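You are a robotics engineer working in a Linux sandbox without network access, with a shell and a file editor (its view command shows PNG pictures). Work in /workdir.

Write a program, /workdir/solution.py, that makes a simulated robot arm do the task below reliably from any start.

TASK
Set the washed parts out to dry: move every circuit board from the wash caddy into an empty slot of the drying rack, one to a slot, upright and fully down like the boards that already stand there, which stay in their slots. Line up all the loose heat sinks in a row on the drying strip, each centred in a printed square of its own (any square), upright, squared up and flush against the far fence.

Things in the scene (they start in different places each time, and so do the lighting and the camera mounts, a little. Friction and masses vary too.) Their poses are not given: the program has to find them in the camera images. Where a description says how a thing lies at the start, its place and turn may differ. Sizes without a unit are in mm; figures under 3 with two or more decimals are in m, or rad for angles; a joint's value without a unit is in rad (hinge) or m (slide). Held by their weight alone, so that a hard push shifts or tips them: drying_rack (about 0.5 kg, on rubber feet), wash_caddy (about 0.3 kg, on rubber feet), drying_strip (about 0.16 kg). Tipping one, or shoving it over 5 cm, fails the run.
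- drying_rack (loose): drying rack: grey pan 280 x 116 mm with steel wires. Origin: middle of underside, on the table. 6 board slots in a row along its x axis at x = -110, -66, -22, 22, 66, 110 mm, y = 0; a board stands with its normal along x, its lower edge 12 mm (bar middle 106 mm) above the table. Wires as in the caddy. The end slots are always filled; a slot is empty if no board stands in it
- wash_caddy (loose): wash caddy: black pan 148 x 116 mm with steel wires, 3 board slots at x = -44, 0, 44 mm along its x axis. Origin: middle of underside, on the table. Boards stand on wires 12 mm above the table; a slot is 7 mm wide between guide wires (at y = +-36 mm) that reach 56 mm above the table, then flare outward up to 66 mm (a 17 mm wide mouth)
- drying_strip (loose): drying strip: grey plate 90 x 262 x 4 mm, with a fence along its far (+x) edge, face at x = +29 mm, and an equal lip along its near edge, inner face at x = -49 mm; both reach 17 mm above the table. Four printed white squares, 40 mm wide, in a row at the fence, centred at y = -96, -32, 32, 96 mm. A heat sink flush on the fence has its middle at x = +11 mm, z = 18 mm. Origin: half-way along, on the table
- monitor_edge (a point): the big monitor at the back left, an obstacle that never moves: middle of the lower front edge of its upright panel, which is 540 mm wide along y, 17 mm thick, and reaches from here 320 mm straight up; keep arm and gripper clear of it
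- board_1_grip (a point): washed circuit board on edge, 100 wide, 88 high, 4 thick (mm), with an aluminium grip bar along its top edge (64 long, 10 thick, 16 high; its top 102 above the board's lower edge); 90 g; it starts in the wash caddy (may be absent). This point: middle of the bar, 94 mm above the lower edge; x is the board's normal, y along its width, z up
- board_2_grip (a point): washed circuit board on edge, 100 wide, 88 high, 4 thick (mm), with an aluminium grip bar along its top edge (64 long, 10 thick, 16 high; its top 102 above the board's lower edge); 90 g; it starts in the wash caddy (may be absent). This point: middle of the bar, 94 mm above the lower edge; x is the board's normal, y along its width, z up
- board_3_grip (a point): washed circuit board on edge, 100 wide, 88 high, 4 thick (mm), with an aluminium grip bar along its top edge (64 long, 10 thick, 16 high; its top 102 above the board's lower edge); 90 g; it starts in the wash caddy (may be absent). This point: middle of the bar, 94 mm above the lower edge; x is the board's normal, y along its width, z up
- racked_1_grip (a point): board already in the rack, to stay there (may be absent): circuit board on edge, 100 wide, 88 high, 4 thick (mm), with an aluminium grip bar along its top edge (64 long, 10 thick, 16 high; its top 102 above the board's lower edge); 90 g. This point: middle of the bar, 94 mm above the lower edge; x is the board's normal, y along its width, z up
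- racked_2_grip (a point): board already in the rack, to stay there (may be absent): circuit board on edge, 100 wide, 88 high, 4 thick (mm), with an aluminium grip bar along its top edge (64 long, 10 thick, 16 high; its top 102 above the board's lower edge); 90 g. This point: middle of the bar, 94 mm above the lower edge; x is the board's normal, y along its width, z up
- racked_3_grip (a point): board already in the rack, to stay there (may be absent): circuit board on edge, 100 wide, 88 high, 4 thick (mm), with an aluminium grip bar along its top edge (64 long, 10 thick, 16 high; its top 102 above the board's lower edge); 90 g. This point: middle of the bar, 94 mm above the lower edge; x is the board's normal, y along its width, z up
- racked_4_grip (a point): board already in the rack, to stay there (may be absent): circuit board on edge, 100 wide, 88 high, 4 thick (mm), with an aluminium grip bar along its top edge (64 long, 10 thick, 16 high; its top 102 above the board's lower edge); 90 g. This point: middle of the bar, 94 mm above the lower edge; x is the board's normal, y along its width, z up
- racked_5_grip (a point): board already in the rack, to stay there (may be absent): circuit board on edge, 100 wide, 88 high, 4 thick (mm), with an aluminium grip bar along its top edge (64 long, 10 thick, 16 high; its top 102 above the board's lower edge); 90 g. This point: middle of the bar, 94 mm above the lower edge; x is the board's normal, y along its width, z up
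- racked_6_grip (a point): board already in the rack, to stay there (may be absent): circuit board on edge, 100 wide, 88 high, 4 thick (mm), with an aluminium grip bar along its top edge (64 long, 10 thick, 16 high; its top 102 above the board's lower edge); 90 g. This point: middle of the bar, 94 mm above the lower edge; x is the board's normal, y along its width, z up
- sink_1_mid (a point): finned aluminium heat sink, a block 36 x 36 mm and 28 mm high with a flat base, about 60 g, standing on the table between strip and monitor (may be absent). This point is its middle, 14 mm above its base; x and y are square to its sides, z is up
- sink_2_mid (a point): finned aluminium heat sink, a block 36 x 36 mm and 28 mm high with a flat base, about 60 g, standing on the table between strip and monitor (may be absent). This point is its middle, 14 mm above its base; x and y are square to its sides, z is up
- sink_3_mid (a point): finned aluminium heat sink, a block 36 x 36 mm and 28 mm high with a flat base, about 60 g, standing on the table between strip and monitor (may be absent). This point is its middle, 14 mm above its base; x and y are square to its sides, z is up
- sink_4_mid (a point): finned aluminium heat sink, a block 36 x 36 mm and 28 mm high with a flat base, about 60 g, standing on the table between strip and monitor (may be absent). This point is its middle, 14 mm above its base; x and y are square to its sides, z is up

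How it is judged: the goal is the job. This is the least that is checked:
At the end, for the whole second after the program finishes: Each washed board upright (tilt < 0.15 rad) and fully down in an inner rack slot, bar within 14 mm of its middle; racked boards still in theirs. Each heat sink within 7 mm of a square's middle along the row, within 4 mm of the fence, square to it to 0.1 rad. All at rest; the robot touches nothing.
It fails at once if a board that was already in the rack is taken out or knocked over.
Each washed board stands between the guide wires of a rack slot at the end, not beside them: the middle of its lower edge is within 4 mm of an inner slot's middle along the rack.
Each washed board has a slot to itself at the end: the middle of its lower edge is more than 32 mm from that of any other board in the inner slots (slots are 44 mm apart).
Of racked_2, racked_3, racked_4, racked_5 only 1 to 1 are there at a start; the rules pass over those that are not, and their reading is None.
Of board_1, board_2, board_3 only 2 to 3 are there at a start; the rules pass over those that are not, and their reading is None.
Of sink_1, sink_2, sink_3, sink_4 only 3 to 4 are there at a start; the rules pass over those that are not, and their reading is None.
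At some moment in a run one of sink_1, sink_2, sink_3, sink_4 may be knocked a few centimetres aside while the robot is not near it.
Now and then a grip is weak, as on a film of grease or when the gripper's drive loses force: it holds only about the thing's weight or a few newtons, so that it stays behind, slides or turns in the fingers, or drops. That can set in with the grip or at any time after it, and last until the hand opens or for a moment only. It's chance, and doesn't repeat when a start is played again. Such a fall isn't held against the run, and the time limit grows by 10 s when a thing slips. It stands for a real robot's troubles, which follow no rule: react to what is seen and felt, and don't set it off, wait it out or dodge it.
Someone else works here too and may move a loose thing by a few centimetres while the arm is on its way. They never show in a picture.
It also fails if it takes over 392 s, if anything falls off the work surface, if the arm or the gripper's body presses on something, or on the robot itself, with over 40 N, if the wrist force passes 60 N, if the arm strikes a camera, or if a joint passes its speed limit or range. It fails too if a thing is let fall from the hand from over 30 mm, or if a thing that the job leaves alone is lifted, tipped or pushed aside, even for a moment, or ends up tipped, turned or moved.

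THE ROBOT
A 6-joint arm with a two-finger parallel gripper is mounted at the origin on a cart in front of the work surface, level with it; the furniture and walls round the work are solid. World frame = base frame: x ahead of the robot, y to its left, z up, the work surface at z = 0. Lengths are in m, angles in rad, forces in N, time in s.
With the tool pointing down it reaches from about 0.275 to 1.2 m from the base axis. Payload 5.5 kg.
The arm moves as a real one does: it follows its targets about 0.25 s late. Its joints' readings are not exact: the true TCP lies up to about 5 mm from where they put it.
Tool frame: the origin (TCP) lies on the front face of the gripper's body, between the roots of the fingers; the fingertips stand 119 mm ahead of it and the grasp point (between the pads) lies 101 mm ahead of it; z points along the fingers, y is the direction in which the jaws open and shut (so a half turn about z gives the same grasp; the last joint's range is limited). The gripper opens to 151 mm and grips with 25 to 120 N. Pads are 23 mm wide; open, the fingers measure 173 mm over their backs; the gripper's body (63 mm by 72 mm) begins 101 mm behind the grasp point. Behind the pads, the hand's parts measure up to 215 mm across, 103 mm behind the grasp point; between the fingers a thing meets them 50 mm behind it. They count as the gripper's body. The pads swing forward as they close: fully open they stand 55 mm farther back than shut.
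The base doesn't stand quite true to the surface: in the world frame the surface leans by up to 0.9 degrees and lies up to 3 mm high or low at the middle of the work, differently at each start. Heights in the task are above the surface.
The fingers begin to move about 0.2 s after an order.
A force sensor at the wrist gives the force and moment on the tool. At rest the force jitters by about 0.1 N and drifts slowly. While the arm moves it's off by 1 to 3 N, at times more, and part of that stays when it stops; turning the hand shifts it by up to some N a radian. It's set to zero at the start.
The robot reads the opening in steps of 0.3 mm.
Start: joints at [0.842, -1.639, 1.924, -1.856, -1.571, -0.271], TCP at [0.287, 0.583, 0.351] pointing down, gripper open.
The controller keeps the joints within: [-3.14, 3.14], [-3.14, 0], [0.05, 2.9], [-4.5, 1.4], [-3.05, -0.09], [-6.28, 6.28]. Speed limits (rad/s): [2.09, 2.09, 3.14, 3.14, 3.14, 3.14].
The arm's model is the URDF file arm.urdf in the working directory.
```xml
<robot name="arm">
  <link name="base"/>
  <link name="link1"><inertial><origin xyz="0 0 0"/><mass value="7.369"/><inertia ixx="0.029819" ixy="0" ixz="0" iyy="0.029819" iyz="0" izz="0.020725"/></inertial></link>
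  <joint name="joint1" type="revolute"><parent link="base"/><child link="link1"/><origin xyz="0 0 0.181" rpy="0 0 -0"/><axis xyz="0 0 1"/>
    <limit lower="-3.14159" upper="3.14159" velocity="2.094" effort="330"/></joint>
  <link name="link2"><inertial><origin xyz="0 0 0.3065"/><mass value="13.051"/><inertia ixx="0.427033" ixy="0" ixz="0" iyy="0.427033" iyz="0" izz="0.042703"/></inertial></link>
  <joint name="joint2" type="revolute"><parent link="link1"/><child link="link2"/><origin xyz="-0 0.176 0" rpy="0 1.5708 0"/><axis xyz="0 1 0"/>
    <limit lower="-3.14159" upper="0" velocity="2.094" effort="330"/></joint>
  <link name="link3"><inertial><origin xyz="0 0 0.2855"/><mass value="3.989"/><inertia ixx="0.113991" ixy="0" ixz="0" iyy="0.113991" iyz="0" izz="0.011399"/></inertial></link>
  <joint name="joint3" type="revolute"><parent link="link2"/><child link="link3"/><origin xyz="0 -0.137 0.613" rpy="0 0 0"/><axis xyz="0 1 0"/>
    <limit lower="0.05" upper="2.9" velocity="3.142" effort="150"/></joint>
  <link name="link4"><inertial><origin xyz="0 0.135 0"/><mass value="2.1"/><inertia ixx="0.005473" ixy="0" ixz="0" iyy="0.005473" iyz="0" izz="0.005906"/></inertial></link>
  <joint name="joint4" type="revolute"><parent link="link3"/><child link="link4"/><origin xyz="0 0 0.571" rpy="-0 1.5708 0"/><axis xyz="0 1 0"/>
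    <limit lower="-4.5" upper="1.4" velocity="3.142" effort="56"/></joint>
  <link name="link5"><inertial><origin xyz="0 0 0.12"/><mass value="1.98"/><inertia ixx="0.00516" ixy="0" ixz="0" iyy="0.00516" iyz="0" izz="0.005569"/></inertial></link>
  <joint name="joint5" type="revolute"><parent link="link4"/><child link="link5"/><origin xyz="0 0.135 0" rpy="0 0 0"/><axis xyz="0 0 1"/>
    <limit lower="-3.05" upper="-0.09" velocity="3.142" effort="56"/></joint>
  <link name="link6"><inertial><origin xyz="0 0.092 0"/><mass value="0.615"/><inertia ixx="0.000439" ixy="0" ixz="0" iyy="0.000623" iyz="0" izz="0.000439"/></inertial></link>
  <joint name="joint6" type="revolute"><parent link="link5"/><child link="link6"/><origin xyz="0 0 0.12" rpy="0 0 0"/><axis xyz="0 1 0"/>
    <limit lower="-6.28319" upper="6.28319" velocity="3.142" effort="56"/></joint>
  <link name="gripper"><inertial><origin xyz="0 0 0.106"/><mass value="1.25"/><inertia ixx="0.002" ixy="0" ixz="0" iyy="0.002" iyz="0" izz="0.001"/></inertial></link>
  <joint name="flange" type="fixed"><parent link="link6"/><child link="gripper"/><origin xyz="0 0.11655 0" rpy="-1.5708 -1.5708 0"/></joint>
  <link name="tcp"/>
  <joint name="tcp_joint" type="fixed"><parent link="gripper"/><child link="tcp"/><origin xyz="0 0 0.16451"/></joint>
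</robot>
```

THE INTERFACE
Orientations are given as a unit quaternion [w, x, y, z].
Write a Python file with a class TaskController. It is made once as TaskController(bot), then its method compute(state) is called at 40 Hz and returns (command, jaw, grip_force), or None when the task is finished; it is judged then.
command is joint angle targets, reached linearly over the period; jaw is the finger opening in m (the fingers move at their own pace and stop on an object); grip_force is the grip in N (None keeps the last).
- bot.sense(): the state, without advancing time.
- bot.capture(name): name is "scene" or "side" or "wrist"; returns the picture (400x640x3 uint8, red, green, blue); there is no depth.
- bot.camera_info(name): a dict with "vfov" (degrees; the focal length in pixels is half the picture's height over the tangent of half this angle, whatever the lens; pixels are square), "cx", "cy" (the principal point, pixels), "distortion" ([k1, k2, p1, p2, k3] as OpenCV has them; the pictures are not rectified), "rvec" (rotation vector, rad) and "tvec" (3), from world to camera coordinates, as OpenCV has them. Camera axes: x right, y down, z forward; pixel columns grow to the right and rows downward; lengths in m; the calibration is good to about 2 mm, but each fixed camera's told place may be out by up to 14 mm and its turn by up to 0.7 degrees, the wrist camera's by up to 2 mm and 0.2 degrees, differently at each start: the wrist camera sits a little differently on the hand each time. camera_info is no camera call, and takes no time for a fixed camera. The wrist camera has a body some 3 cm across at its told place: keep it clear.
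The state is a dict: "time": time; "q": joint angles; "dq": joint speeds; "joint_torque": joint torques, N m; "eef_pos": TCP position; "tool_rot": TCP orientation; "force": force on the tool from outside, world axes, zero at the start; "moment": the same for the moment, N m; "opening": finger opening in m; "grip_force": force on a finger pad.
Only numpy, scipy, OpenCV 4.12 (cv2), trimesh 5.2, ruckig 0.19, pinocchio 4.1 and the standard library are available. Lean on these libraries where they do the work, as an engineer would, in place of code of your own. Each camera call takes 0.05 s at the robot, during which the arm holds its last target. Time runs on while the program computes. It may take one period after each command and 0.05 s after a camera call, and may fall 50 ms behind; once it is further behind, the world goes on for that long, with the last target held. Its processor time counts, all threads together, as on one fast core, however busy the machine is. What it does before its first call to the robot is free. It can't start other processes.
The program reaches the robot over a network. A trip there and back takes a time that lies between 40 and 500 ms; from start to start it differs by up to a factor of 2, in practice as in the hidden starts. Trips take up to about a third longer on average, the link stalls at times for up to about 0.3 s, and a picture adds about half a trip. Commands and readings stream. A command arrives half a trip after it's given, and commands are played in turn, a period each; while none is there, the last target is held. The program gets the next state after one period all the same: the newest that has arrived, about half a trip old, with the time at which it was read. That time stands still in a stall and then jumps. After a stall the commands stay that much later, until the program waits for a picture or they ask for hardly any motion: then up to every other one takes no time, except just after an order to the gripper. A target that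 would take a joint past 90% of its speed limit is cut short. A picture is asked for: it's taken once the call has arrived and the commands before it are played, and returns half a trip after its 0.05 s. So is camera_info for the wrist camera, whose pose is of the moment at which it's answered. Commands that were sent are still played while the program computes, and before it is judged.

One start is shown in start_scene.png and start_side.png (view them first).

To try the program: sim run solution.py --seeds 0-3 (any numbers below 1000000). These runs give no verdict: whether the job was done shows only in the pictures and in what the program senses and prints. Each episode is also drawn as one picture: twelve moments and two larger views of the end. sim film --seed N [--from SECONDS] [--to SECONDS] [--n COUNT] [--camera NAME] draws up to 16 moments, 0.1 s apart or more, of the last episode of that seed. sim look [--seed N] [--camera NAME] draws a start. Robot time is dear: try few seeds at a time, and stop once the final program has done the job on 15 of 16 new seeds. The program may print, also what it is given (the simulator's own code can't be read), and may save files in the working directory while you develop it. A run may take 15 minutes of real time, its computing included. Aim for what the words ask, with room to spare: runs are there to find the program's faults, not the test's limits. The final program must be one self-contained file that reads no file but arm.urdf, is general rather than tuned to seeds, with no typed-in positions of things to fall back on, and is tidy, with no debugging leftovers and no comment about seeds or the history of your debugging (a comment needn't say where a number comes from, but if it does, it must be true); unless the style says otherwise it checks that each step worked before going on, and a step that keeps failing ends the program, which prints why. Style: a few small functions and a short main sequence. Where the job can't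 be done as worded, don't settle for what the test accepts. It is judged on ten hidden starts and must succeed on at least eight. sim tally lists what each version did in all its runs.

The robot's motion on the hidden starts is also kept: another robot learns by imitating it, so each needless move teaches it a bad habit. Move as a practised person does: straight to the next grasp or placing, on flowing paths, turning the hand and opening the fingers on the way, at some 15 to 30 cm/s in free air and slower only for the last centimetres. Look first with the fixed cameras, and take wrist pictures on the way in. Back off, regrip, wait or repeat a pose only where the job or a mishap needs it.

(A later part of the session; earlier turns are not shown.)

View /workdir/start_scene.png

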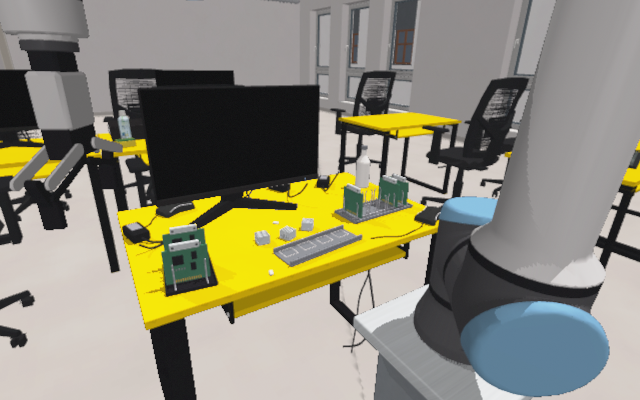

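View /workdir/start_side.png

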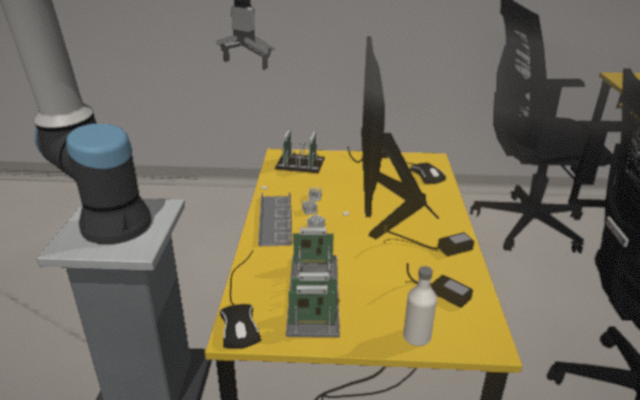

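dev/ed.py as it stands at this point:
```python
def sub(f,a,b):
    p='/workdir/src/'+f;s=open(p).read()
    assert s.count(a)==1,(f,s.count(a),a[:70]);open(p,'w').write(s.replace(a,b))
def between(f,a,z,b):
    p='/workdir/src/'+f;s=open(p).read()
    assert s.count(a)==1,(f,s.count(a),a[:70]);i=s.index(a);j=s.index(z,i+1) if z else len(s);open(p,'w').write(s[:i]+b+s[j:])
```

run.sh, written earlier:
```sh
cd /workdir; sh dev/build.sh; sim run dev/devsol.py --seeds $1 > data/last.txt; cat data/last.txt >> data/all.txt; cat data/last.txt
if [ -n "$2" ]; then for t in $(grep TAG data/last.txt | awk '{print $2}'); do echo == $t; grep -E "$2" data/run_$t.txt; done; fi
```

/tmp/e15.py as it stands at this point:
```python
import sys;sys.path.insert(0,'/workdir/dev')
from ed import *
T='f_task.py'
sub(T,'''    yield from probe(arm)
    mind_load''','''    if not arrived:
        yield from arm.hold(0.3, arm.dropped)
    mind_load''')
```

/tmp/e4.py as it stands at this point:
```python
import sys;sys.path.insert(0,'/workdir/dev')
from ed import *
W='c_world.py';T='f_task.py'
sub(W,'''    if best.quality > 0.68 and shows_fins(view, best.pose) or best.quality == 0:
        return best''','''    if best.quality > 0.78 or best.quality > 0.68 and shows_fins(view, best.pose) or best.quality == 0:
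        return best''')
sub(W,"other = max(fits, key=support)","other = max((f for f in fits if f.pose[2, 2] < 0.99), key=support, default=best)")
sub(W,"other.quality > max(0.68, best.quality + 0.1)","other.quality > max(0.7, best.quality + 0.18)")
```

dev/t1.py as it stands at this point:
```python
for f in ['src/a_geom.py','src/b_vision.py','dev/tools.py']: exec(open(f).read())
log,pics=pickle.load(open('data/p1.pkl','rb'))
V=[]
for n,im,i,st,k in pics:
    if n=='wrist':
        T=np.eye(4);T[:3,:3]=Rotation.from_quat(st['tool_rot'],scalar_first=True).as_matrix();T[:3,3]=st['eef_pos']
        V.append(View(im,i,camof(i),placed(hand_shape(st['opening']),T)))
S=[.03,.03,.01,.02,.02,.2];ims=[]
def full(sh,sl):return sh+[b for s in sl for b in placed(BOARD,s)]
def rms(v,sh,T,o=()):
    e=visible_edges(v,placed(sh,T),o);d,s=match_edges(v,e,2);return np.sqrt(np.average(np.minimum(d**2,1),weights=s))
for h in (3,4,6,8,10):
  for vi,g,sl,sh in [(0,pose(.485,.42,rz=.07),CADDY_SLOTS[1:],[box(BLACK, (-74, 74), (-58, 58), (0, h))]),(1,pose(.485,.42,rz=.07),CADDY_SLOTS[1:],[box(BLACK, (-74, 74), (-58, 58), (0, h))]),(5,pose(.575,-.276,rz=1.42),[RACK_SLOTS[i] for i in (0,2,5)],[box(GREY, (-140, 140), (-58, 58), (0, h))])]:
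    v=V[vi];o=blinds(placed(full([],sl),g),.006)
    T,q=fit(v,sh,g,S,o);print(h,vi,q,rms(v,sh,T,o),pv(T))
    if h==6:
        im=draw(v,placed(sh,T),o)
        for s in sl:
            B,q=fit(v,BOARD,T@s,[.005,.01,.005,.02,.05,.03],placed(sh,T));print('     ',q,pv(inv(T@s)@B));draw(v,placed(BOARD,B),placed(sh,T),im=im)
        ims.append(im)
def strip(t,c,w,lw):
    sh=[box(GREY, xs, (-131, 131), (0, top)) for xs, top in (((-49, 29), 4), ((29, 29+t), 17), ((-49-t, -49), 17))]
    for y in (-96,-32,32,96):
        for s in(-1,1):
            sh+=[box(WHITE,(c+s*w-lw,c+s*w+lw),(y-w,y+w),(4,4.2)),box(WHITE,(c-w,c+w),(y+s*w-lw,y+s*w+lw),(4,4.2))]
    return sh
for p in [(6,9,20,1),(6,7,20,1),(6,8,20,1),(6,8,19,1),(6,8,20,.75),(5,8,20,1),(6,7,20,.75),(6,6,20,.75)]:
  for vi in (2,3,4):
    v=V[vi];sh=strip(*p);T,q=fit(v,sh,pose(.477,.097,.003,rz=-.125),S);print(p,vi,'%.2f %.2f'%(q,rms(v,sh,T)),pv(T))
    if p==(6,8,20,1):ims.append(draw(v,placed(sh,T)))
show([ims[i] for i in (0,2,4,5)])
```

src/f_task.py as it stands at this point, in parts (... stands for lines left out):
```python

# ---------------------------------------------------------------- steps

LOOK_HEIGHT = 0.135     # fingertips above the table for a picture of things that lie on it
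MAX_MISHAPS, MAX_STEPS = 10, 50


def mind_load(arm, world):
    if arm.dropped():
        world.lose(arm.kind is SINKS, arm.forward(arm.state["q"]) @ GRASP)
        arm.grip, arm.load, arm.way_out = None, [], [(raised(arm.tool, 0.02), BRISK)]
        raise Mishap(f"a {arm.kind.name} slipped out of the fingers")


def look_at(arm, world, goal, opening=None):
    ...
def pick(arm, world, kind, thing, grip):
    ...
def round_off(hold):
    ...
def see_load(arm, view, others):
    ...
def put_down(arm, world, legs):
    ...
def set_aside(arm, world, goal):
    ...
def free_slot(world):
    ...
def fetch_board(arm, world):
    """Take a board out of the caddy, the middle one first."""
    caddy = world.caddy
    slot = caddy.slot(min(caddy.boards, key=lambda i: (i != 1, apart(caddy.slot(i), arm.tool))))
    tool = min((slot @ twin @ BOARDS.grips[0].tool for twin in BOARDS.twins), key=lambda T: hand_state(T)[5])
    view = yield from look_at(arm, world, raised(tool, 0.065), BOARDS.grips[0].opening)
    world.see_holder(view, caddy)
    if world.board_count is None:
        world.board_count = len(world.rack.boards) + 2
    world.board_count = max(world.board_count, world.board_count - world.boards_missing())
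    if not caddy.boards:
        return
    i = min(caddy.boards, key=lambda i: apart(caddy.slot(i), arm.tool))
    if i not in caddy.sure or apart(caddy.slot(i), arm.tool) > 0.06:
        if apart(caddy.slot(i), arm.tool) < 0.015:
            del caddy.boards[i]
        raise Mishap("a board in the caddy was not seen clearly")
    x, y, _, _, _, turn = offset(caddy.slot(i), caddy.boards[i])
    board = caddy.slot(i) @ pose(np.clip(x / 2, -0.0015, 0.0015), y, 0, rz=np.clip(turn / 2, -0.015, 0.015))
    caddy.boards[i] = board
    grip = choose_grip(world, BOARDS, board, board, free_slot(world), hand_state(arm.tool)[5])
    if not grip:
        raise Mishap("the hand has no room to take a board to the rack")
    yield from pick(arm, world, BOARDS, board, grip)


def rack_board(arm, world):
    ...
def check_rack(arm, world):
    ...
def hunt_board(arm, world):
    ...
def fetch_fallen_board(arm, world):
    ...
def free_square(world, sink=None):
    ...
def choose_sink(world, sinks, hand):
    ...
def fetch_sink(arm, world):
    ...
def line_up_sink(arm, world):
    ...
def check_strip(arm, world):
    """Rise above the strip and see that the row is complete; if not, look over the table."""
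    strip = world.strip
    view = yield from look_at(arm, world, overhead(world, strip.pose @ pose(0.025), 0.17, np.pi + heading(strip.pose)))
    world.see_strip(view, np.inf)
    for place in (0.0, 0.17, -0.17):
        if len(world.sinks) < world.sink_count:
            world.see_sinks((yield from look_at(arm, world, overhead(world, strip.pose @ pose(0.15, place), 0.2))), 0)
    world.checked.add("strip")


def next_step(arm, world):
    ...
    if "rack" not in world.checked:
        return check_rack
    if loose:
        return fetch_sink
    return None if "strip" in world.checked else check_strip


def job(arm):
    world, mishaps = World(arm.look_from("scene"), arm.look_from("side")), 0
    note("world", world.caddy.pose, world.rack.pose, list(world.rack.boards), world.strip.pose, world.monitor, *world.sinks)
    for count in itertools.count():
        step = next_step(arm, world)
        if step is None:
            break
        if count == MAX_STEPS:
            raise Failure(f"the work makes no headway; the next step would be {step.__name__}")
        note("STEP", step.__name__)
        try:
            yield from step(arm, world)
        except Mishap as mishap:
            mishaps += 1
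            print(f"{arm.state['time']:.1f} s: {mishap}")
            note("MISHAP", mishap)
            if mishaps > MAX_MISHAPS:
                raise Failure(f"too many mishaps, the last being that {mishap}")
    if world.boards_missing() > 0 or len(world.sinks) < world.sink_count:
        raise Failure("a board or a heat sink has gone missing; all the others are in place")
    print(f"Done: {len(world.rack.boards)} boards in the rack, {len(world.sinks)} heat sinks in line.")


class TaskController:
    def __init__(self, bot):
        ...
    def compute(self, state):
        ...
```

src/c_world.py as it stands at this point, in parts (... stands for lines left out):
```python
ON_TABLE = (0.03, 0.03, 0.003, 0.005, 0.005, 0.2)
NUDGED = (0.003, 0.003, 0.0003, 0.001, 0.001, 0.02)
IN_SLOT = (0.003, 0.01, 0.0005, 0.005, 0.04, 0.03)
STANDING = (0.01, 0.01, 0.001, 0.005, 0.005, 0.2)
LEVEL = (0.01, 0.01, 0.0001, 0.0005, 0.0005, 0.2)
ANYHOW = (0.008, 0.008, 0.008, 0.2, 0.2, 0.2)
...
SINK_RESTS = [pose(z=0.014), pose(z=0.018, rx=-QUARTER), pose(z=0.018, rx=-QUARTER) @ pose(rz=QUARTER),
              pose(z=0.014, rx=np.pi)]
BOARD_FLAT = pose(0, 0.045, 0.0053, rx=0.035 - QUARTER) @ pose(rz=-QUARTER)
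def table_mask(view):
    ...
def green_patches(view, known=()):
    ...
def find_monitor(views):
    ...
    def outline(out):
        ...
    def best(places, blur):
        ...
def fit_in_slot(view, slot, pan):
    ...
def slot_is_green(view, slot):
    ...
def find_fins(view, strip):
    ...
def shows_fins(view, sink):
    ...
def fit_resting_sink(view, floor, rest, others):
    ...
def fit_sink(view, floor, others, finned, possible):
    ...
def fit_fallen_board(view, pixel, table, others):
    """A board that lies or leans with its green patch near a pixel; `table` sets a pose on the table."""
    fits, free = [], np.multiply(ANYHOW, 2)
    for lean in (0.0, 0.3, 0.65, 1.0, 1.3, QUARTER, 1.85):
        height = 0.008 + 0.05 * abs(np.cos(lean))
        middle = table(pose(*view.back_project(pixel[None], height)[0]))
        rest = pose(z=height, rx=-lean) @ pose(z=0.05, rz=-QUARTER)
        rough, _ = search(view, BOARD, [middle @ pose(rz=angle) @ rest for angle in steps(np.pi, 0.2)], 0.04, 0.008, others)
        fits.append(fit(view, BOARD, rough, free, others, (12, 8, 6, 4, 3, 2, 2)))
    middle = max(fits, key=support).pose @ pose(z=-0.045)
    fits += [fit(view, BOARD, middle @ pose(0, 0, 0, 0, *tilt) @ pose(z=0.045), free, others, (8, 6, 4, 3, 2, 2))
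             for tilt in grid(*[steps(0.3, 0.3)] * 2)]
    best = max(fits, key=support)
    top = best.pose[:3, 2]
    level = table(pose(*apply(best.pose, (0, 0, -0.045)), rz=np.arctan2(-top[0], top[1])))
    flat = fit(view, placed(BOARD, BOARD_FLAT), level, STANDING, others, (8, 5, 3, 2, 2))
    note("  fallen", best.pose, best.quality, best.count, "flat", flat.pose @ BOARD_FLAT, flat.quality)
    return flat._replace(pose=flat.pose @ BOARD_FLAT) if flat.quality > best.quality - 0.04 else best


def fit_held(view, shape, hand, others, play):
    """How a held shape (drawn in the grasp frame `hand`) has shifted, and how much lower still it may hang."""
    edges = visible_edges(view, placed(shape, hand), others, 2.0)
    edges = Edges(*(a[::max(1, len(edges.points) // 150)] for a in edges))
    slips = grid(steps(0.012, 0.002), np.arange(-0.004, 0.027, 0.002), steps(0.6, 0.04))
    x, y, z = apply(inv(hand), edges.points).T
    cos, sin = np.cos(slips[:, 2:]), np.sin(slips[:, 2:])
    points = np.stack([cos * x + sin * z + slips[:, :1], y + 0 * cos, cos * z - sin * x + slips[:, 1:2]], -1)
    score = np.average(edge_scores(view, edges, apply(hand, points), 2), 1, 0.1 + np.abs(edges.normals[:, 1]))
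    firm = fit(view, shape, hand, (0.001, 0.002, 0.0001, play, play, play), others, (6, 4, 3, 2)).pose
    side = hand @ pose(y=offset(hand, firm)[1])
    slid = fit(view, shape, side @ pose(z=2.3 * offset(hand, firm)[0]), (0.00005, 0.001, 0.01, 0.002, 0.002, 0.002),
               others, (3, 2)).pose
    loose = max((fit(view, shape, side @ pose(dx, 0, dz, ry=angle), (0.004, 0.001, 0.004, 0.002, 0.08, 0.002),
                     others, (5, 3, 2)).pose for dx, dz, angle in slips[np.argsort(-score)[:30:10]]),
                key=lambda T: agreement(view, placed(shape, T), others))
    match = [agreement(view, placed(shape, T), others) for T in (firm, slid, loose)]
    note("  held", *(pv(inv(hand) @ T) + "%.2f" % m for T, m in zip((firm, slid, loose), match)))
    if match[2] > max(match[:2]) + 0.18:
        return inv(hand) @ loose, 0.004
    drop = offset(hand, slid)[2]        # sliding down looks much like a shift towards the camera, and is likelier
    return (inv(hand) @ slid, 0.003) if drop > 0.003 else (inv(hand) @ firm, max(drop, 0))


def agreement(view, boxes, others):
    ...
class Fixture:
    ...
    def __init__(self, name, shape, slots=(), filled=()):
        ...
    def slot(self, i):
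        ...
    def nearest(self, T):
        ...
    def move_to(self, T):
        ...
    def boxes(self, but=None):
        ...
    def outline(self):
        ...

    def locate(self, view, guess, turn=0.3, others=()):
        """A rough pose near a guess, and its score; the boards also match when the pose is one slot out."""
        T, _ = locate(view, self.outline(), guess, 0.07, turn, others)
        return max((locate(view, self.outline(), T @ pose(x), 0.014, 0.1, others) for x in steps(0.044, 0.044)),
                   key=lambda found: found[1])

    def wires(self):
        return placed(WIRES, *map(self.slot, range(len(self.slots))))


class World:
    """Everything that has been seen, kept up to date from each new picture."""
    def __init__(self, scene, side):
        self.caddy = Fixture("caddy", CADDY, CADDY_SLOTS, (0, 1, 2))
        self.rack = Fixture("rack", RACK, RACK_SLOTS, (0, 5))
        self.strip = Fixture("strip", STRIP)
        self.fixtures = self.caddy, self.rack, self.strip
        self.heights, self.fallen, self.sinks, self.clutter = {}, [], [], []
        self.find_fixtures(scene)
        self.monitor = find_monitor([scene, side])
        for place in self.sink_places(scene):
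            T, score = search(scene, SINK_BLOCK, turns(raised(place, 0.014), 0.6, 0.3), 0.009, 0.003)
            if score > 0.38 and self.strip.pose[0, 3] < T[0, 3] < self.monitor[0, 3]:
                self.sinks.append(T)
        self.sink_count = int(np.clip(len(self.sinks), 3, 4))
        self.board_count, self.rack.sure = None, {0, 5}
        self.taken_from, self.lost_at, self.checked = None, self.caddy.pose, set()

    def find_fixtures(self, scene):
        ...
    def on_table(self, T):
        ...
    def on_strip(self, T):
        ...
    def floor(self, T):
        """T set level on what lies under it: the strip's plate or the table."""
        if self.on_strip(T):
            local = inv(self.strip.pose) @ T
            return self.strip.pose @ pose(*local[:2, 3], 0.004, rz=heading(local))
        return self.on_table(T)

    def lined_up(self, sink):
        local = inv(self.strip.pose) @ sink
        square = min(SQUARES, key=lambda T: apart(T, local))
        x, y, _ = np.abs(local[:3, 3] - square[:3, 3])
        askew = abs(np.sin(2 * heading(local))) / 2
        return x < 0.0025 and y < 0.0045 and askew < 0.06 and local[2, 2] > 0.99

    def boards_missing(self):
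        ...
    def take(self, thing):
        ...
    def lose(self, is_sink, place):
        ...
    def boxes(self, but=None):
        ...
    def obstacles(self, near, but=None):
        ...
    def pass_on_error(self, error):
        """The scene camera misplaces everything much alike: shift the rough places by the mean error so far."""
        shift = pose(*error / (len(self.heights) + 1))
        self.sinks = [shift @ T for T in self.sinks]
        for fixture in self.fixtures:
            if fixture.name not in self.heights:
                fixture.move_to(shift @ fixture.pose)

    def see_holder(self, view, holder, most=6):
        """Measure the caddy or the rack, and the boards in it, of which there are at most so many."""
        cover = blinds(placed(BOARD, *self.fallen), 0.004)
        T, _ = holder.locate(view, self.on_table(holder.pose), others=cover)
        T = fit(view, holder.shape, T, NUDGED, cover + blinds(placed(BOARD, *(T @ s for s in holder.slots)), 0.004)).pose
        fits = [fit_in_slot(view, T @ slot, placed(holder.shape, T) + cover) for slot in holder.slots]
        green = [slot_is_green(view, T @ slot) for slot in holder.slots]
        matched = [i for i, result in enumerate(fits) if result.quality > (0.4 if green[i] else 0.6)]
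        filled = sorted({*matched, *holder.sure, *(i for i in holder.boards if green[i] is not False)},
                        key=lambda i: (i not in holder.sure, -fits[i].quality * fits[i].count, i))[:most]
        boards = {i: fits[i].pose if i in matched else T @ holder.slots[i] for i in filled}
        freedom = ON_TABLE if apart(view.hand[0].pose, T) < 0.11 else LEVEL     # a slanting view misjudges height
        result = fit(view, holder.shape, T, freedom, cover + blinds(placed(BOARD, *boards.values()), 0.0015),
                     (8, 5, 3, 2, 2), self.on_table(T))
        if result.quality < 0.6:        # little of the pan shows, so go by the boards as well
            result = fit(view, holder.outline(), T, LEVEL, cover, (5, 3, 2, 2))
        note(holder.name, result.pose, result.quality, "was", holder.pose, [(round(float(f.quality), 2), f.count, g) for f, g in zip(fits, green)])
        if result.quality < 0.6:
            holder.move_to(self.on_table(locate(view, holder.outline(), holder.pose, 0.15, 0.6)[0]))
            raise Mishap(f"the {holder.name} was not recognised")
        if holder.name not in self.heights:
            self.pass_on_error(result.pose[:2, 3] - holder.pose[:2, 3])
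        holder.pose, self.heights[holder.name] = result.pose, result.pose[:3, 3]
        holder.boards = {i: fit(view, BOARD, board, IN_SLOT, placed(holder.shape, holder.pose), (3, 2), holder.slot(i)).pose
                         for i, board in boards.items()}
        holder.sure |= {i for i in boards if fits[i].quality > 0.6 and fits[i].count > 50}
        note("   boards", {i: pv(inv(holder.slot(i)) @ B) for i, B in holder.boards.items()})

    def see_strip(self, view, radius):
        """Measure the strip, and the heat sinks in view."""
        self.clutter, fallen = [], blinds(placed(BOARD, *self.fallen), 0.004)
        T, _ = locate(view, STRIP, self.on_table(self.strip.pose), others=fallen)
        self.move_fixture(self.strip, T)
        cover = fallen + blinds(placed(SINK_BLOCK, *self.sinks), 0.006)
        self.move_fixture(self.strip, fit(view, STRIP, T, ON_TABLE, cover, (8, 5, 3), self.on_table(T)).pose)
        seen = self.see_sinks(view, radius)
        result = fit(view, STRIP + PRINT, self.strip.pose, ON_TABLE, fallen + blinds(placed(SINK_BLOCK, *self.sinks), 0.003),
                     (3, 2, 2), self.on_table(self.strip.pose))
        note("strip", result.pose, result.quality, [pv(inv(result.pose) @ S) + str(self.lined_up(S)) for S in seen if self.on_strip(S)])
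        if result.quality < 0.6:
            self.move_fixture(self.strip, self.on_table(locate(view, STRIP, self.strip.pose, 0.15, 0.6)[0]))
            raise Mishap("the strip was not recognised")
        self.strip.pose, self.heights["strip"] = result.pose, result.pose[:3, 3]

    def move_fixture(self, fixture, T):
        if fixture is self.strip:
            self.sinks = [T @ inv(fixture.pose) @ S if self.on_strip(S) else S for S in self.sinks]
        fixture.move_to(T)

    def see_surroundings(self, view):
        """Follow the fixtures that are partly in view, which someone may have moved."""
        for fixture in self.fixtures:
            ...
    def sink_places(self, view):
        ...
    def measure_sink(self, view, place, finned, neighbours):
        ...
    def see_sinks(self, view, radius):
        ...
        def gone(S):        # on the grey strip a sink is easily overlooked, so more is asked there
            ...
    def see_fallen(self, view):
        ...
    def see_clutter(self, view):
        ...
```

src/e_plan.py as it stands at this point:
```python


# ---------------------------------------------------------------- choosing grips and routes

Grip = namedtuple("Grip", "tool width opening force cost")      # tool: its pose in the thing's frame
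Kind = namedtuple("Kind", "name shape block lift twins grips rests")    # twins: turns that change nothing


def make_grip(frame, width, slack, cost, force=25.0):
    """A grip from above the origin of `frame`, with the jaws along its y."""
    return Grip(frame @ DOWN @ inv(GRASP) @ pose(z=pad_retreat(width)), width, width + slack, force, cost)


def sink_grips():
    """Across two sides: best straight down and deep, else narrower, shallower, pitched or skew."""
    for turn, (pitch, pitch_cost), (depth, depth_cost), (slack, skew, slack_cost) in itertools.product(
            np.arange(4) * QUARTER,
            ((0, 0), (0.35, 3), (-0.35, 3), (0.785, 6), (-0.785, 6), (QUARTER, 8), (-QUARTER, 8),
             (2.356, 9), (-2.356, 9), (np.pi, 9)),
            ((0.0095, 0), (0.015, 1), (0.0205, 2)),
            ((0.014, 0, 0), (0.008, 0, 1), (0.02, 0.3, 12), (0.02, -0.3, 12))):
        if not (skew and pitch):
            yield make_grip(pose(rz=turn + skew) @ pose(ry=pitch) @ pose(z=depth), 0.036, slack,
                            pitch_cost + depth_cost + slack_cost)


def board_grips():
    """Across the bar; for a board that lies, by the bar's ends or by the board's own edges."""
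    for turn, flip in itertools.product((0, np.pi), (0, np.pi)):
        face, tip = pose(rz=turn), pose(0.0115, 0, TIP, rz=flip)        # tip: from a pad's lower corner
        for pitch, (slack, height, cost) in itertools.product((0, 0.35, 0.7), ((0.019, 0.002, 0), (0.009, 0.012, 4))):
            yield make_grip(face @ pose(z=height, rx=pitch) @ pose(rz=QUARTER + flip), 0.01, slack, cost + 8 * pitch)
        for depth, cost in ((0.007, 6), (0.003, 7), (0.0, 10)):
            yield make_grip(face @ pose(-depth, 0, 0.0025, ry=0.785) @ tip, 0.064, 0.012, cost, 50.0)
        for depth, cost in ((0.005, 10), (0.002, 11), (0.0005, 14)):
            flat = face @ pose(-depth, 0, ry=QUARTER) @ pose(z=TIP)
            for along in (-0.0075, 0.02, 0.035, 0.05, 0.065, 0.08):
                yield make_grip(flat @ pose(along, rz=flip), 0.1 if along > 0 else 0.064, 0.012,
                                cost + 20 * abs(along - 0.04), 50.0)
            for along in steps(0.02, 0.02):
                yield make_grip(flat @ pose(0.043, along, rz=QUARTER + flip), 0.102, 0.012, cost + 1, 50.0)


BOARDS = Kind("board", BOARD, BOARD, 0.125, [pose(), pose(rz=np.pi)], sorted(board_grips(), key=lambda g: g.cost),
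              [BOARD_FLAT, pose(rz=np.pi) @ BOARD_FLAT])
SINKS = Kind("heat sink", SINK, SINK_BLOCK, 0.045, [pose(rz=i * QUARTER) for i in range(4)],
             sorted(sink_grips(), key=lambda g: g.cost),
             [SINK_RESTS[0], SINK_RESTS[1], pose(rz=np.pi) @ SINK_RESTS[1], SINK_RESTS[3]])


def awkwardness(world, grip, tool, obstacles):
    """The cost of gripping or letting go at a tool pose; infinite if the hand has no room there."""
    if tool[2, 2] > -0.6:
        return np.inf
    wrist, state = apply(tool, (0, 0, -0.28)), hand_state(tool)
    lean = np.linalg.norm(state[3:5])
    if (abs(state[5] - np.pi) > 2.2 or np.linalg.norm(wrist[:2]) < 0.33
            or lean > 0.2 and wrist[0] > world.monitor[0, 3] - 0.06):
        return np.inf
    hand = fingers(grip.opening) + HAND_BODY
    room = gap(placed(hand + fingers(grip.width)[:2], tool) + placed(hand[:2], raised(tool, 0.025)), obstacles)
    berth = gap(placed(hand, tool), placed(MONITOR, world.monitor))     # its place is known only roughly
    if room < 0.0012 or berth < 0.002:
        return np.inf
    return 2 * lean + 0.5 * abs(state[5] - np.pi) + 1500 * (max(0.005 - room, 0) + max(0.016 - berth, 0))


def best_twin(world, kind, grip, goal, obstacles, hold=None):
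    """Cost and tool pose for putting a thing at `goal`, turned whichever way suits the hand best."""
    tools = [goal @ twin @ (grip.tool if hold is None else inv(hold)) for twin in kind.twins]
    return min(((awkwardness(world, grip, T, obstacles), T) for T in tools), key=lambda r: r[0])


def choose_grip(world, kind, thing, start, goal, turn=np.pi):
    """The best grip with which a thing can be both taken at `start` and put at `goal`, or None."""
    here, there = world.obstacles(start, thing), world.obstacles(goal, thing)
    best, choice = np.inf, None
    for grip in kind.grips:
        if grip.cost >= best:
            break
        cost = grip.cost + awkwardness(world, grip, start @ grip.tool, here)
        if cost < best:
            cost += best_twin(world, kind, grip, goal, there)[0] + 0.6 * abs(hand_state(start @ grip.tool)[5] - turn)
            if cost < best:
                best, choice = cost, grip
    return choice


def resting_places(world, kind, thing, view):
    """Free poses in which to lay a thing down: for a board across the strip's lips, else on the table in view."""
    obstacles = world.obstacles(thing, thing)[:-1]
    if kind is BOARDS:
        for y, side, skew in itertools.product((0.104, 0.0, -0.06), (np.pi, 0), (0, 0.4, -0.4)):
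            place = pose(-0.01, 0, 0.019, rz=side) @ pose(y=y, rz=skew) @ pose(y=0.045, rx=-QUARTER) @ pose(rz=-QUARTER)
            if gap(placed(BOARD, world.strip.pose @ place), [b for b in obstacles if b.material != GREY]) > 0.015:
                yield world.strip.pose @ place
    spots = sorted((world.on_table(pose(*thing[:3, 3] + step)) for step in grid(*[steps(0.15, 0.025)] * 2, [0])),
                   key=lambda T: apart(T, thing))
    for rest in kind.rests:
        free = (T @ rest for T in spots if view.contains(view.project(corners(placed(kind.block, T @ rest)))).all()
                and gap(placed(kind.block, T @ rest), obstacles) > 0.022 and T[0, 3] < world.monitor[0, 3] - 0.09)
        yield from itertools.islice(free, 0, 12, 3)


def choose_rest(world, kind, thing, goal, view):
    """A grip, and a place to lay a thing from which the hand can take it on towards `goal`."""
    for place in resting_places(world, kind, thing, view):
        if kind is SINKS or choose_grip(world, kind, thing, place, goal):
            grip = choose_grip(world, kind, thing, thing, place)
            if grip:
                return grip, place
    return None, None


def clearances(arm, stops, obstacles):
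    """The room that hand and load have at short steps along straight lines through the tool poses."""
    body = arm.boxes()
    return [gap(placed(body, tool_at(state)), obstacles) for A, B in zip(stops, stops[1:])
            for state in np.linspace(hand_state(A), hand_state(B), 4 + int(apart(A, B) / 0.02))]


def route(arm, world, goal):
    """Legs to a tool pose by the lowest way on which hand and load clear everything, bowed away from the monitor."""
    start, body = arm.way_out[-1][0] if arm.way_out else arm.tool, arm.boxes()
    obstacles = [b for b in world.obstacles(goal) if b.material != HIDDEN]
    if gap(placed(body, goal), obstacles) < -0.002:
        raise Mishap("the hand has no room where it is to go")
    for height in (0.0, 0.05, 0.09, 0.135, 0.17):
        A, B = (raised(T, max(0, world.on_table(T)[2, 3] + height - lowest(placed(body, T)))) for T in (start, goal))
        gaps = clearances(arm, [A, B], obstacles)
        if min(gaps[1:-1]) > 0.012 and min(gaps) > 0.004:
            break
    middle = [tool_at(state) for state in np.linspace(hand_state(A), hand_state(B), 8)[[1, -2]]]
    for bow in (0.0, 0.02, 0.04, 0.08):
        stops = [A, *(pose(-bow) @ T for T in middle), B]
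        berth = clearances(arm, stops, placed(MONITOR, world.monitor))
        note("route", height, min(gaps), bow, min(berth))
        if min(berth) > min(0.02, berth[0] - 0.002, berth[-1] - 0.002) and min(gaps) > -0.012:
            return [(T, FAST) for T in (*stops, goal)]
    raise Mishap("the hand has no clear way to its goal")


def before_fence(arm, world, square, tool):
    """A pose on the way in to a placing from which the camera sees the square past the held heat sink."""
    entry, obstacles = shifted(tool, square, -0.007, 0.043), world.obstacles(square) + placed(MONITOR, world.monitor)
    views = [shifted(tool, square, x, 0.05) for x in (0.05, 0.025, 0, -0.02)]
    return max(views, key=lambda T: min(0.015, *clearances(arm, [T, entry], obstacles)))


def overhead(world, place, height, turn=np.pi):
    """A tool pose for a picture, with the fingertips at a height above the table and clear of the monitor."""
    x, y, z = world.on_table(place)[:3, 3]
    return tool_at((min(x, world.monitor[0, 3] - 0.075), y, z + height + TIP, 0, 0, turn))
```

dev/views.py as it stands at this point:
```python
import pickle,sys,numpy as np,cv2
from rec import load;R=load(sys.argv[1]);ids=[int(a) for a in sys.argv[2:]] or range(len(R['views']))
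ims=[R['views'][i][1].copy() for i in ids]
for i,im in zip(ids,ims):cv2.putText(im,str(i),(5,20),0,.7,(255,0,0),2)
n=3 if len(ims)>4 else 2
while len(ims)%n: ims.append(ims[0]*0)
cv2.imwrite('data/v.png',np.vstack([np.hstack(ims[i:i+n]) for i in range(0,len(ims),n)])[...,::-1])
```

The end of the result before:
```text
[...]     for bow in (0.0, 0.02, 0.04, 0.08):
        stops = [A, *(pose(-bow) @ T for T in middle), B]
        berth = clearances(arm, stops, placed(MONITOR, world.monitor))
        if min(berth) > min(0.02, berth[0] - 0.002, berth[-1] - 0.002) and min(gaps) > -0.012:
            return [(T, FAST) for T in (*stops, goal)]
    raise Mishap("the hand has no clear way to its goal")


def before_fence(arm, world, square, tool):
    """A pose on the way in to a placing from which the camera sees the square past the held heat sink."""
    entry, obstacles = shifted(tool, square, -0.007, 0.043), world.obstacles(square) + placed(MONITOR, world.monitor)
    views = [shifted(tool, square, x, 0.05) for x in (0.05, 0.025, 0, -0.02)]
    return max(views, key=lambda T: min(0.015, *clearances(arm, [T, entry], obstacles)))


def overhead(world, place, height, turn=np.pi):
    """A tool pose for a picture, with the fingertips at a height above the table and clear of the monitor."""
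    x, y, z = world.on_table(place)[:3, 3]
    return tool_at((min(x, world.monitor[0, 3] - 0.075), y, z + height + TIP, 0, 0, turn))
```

```bash
cd /workdir; cat > /tmp/e17.py <<'E'
import sys;sys.path.insert(0,'/workdir/dev')
from ed import *
T='f_task.py';P='e_plan.py';W='c_world.py';V='b_vision.py';A='d_arm.py';G='a_geom.py'
sub(T,'''    strip = world.strip
    view = yield from look_at(arm, world, overhead(world, strip.pose @ pose(0.025), 0.17, np.pi + heading(strip.pose)))
    world.see_strip(view, np.inf)
    for place in (0.0, 0.17, -0.17):
        if len(world.sinks) < world.sink_count:
            world.see_sinks((yield from look_at(arm, world, overhead(world, strip.pose @ pose(0.15, place), 0.2))), 0)
''','''    strip, world.sink_count = world.strip.pose, max(world.sink_count, len(world.sinks))
    view = yield from look_at(arm, world, overhead(world, strip @ pose(0.025), 0.17, np.pi + heading(strip)))
    world.see_strip(view, np.inf)
    for y in (0.0, 0.17, -0.17):
        if len(world.sinks) < world.sink_count:
            view = yield from look_at(arm, world, overhead(world, strip @ pose(0.15, y), 0.2))
            world.see_sinks(view, 0)
''')
sub(W,"seen = self.see_sinks(view, radius)\n        result = fit(view, STRIP + PRINT, self.strip.pose, ON_TABLE, fallen + blinds(placed(SINK_BLOCK, *self.sinks), 0.003),\n                     (3, 2, 2), self.on_table(self.strip.pose))",
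"self.see_sinks(view, radius)\n        cover = fallen + blinds(placed(SINK_BLOCK, *self.sinks), 0.003)\n        result = fit(view, STRIP + PRINT, self.strip.pose, ON_TABLE, cover, (3, 2, 2), self.on_table(self.strip.pose))")
sub(W,"for S in seen if self.on_strip(S)])","for S in self.sinks if self.on_strip(S)])")
between(W,'    def see_holder(','    def see_strip(','''    def see_holder(self, view, holder, most=6):
        """Measure the caddy or the rack, and the boards in it, of which there are at most so many."""
        cover = blinds(placed(BOARD, *self.fallen), 0.004)
        T, _ = holder.locate(view, self.on_table(holder.pose), others=cover)
        any_boards = blinds(placed(BOARD, *(T @ slot for slot in holder.slots)), 0.004)
        T = fit(view, holder.shape, T, NUDGED, cover + any_boards).pose
        boards, clear = holder.read_slots(view, T, cover, most)
        freedom = ON_TABLE if apart(view.hand[0].pose, T) < 0.11 else LEVEL     # a slanting view misjudges height
        result = fit(view, holder.shape, T, freedom, cover + blinds(placed(BOARD, *boards.values()), 0.0015),
                     (8, 5, 3, 2, 2), self.on_table(T))
        if result.quality < 0.6:        # little of the pan shows, so go by the boards as well
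            result = fit(view, holder.outline(), T, LEVEL, cover, (5, 3, 2, 2))
        note(holder.name, result.pose, result.quality, "was", holder.pose)
        if result.quality < 0.6:
            holder.move_to(self.on_table(locate(view, holder.outline(), holder.pose, 0.15, 0.6)[0]))
            raise Mishap(f"the {holder.name} was not recognised")
        if holder.name not in self.heights:
            self.pass_on_error(result.pose[:2, 3] - holder.pose[:2, 3])
        holder.pose, self.heights[holder.name] = result.pose, result.pose[:3, 3]
        pan = placed(holder.shape, holder.pose)
        holder.boards = {i: fit(view, BOARD, B, IN_SLOT, pan, (3, 2), holder.slot(i)).pose for i, B in boards.items()}
        holder.sure |= clear
        note("   boards", {i: pv(inv(holder.slot(i)) @ B) for i, B in holder.boards.items()})

''')
sub(W,'''    def wires(self):''','''    def read_slots(self, view, T, cover, most):
        """With the pan at T: the boards in its slots, and the slots in which they show clearly."""
        fits = [fit_in_slot(view, T @ slot, placed(self.shape, T) + cover) for slot in self.slots]
        green = [slot_is_green(view, T @ slot) for slot in self.slots]
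        note("   slots", [(round(float(f.quality), 2), f.count, g) for f, g in zip(fits, green)])
        matched = [i for i, result in enumerate(fits) if result.quality > (0.4 if green[i] else 0.6)]
        filled = sorted({*matched, *self.sure, *(i for i in self.boards if green[i] is not False)},
                        key=lambda i: (i not in self.sure, -fits[i].quality * fits[i].count, i))[:most]
        return ({i: fits[i].pose if i in matched else T @ self.slots[i] for i in filled},
                {i for i in filled if fits[i].quality > 0.6 and fits[i].count > 50})

    def wires(self):''')
sub(W,'''        rough, _ = search(view, BOARD, [middle @ pose(rz=angle) @ rest for angle in steps(np.pi, 0.2)], 0.04, 0.008, others)
''','''        guesses = [middle @ pose(rz=angle) @ rest for angle in steps(np.pi, 0.2)]
        rough, _ = search(view, BOARD, guesses, 0.04, 0.008, others)
''')
sub(W,'''    """How a held shape (drawn in the grasp frame `hand`) has shifted, and how much lower still it may hang."""
    edges = visible_edges(view, placed(shape, hand), others, 2.0)
    edges = Edges(*(a[::max(1, len(edges.points) // 150)] for a in edges))
    slips = grid(steps(0.012, 0.002), np.arange(-0.004, 0.027, 0.002), steps(0.6, 0.04))
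    x, y, z = apply(inv(hand), edges.points).T
    cos, sin = np.cos(slips[:, 2:]), np.sin(slips[:, 2:])
    points = np.stack([cos * x + sin * z + slips[:, :1], y + 0 * cos, cos * z - sin * x + slips[:, 1:2]], -1)
    score = np.average(edge_scores(view, edges, apply(hand, points), 2), 1, 0.1 + np.abs(edges.normals[:, 1]))
''','''    """How a held shape (drawn in the grasp frame `hand`) has shifted, and how much lower still it may hang.

    It is tried as held firmly (but for an angle `play`), as having slid down, and as having slid and turned.
    """
''')
sub(W,"in slips[np.argsort(-score)[:30:10]])","in likely_slips(view, shape, hand, others))")
sub(W,'def fit_held(','''def likely_slips(view, shape, hand, others):
    """A few slips between the pads (sideways, down, turn) that bring a held shape onto edges in the picture."""
    edges = visible_edges(view, placed(shape, hand), others, 2.0)
    edges = Edges(*(a[::max(1, len(edges.points) // 150)] for a in edges))
    slips = grid(steps(0.012, 0.002), np.arange(-0.004, 0.027, 0.002), steps(0.6, 0.04))
    x, y, z = apply(inv(hand), edges.points).T
    cos, sin = np.cos(slips[:, 2:]), np.sin(slips[:, 2:])
    points = np.stack([cos * x + sin * z + slips[:, :1], y + 0 * cos, cos * z - sin * x + slips[:, 1:2]], -1)
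    score = np.average(edge_scores(view, edges, apply(hand, points), 2), 1, 0.1 + np.abs(edges.normals[:, 1]))
    return slips[np.argsort(-score)[:30:10]]


def fit_held(''')
sub(W,'''        self.heights, self.fallen, self.sinks, self.clutter = {}, [], [], []
''','''        self.heights = {}               # where the wrist camera has measured each fixture
        self.fallen, self.sinks = [], []    # poses of the boards that are in no slot, and of the heat sinks
        self.clutter = []
''')
sub(W,'''        self.sink_count = int(np.clip(len(self.sinks), 3, 4))
        self.board_count, self.rack.sure = None, {0, 5}
        self.taken_from, self.lost_at, self.checked = None, self.caddy.pose, set()
''','''        self.sink_count, self.board_count = int(np.clip(len(self.sinks), 3, 4)), None
        self.rack.sure = {0, 5}
        self.taken_from, self.lost_at = None, self.caddy.pose
        self.checked = set()            # the looks that need not be taken again
''')
sub(W,'''    def lined_up(self, sink):
''','''    def lined_up(self, sink):
        """Whether a heat sink stands upright in a square, squared up and flush on the fence."""
''')
sub(W,'''    def move_fixture(self, fixture, T):
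''','''    def move_fixture(self, fixture, T):
        """Give a fixture a new pose, along with what stands on it."""
''')
sub(P,'''            place = pose(-0.01, 0, 0.019, rz=side) @ pose(y=y, rz=skew) @ pose(y=0.045, rx=-QUARTER) @ pose(rz=-QUARTER)
            if gap(placed(BOARD, world.strip.pose @ place), [b for b in obstacles if b.material != GREY]) > 0.015:
                yield world.strip.pose @ place
''','''            middle = world.strip.pose @ pose(-0.01, 0, 0.019, rz=side) @ pose(y=y, rz=skew)
            place = middle @ pose(y=0.045, rx=-QUARTER) @ pose(rz=-QUARTER)
            if gap(placed(BOARD, place), [b for b in obstacles if b.material != GREY]) > 0.015:
                yield place
''')
sub(P,'''Grip = namedtuple("Grip", "tool width opening force cost")      # tool: its pose in the thing's frame
Kind = namedtuple("Kind", "name shape block lift twins grips rests")    # twins: turns that change nothing
''','''# tool: the tool's pose in the thing's frame; cost: zero for the plain grip from above
Grip = namedtuple("Grip", "tool width opening force cost")
# block: a plain shape for collisions; lift: how far to raise it first; twins: turns that change nothing
Kind = namedtuple("Kind", "name shape block lift twins grips rests")
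''')
sub(T,'''def mind_load(arm, world):
''','''def mind_load(arm, world):
    """Raise a mishap if the fingers have closed on nothing."""
''')
sub(T,'''        world.board_count = len(world.rack.boards) + 2
    world.board_count = max(world.board_count, world.board_count - world.boards_missing())
''','''        world.board_count = len(world.rack.boards) + 2      # the caddy holds at least two
    world.board_count -= min(world.boards_missing(), 0)
''')
sub(T,'''    x, y, _, _, _, turn = offset(caddy.slot(i), caddy.boards[i])
''','''    x, y, _, _, _, turn = offset(caddy.slot(i), caddy.boards[i])    # the pads will right a leaning board
''')
sub(T,'''def job(arm):
''','''def job(arm):
    """The main sequence: survey the table, then take step after step until nothing is left to do."""
''')
E
python /tmp/e17.py
cat > dev/final.sh <<'E'
cd /workdir; cat src/*.py | grep -v '^ *note(' > solution.py
python - <<'P'
import ast,re
s=open('/workdir/solution.py').read();t=ast.parse(s)
for i,l in enumerate(s.split('\n')):
    if len(l)>120 or re.search(r'\bnote\(|\bpv\(|probe|seed',l):print(i+1,len(l),l)
names=re.findall(r'\w+',s)
for n in ast.walk(t):
    if isinstance(n,(ast.FunctionDef,ast.ClassDef)) and names.count(n.name)<2:print('unused',n.name)
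    if isinstance(n,ast.FunctionDef):
        st={x.id for x in ast.walk(n) if isinstance(x,ast.Name) and isinstance(x.ctx,ast.Store)}|{a.arg for a in n.args.args}
        ld={x.id for x in ast.walk(n) if isinstance(x,ast.Name) and isinstance(x.ctx,ast.Load)}
        if st-ld-{'_','self'}:print(n.name,st-ld)
for n in t.body:
    if isinstance(n,ast.Assign):
        for x in ast.walk(n.targets[0]):
            if isinstance(x,ast.Name) and names.count(x.id)<2:print('unused',x.id)
print(len(s.split('\n')),'lines')
P
E
sh dev/final.sh; echo None > dev/drop.txt
cat > dev/ends.py <<'E'
import sys,re,cv2,numpy as np
txt=open('data/last.txt').read();ims=[]
for seed,f in re.findall(r'seed (\d+) drawn, picture: (\S+)',txt):
    im=cv2.imread(f)[675:];cv2.putText(im,seed,(5,60),0,1.2,(0,0,255),3);ims.append(im)
while len(ims)%2: ims.append(ims[0]*0)
cv2.imwrite('data/v.png',np.vstack([np.hstack(ims[i:i+2]) for i in range(0,len(ims),2)]))
E
sh dev/run.sh 29,33-35 'MISH|Trace|Error|other|grip True True [1-9]|put False|grip .*False|CPU 0.[7-9]' | cut -c1-200
```

```text
unused TaskController
unused compute
1471 lines
seed 29: ran (50.88 s, 3.17 s of it while the program computed)
  peaks (forces smoothed over 0.04 s; joint_speed as a share of its limit): {'wrist_N': 5.37, 'joint_speed': 0.54}; upsets: ['sink_2 knocked at 23.6 s']
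  printed:
    TAG 279251c52
    Done: 5 boards in the rack, 3 heat sinks in line.
seed 33: ran (52.11 s, 3.24 s of it while the program computed)
  peaks (forces smoothed over 0.04 s; joint_speed as a share of its limit): {'wrist_N': 5.2, 'joint_speed': 0.41}; upsets: ['sink_1 was moved 18 mm at 12.1 s']
  printed:
    TAG 27925dc59
    34.9 s: a heat sink slipped out of the fingers
    Done: 5 boards in the rack, 3 heat sinks in line.
seed 34: ran (53.64 s, 3.18 s of it while the program computed)
  peaks (forces smoothed over 0.04 s; joint_speed as a share of its limit): {'wrist_N': 4.96, 'joint_speed': 0.46}
  printed:
    TAG 27925ea2e
    29.0 s: a heat sink slipped out of the fingers
    Done: 5 boards in the rack, 3 heat sinks in line.
seed 35: ran (65.53 s, 3.73 s of it while the program computed)
  peaks (forces smoothed over 0.04 s; joint_speed as a share of its limit): {'wrist_N': 5.25, 'joint_speed': 0.39}; upsets: ['sink_1 was moved 22 mm at 6.9 s']
  printed:
    TAG 279255ad2
    18.0 s: a board slipped out of the fingers
    Done: 6 boards in the rack, 3 heat sinks in line.
seed 29 drawn, picture: /workdir/pics/film_68_29.png
seed 33 drawn, picture: /workdir/pics/film_68_33.png
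seed 34 drawn, picture: /workdir/pics/film_68_34.png
seed 35 drawn, picture: /workdir/pics/film_68_35.png
4 run
== 279251c52
== 27925dc59
  34.9 MISHAP a heat sink slipped out of the fingers
  50.2      other 0.533 [475.1 145.4 26.5 | -0.031 0.339 1.409] 0.478 247
== 27925ea2e
  29.0 MISHAP a heat sink slipped out of the fingers
== 279255ad2
  18.0 MISHAP a board slipped out of the fingers
```

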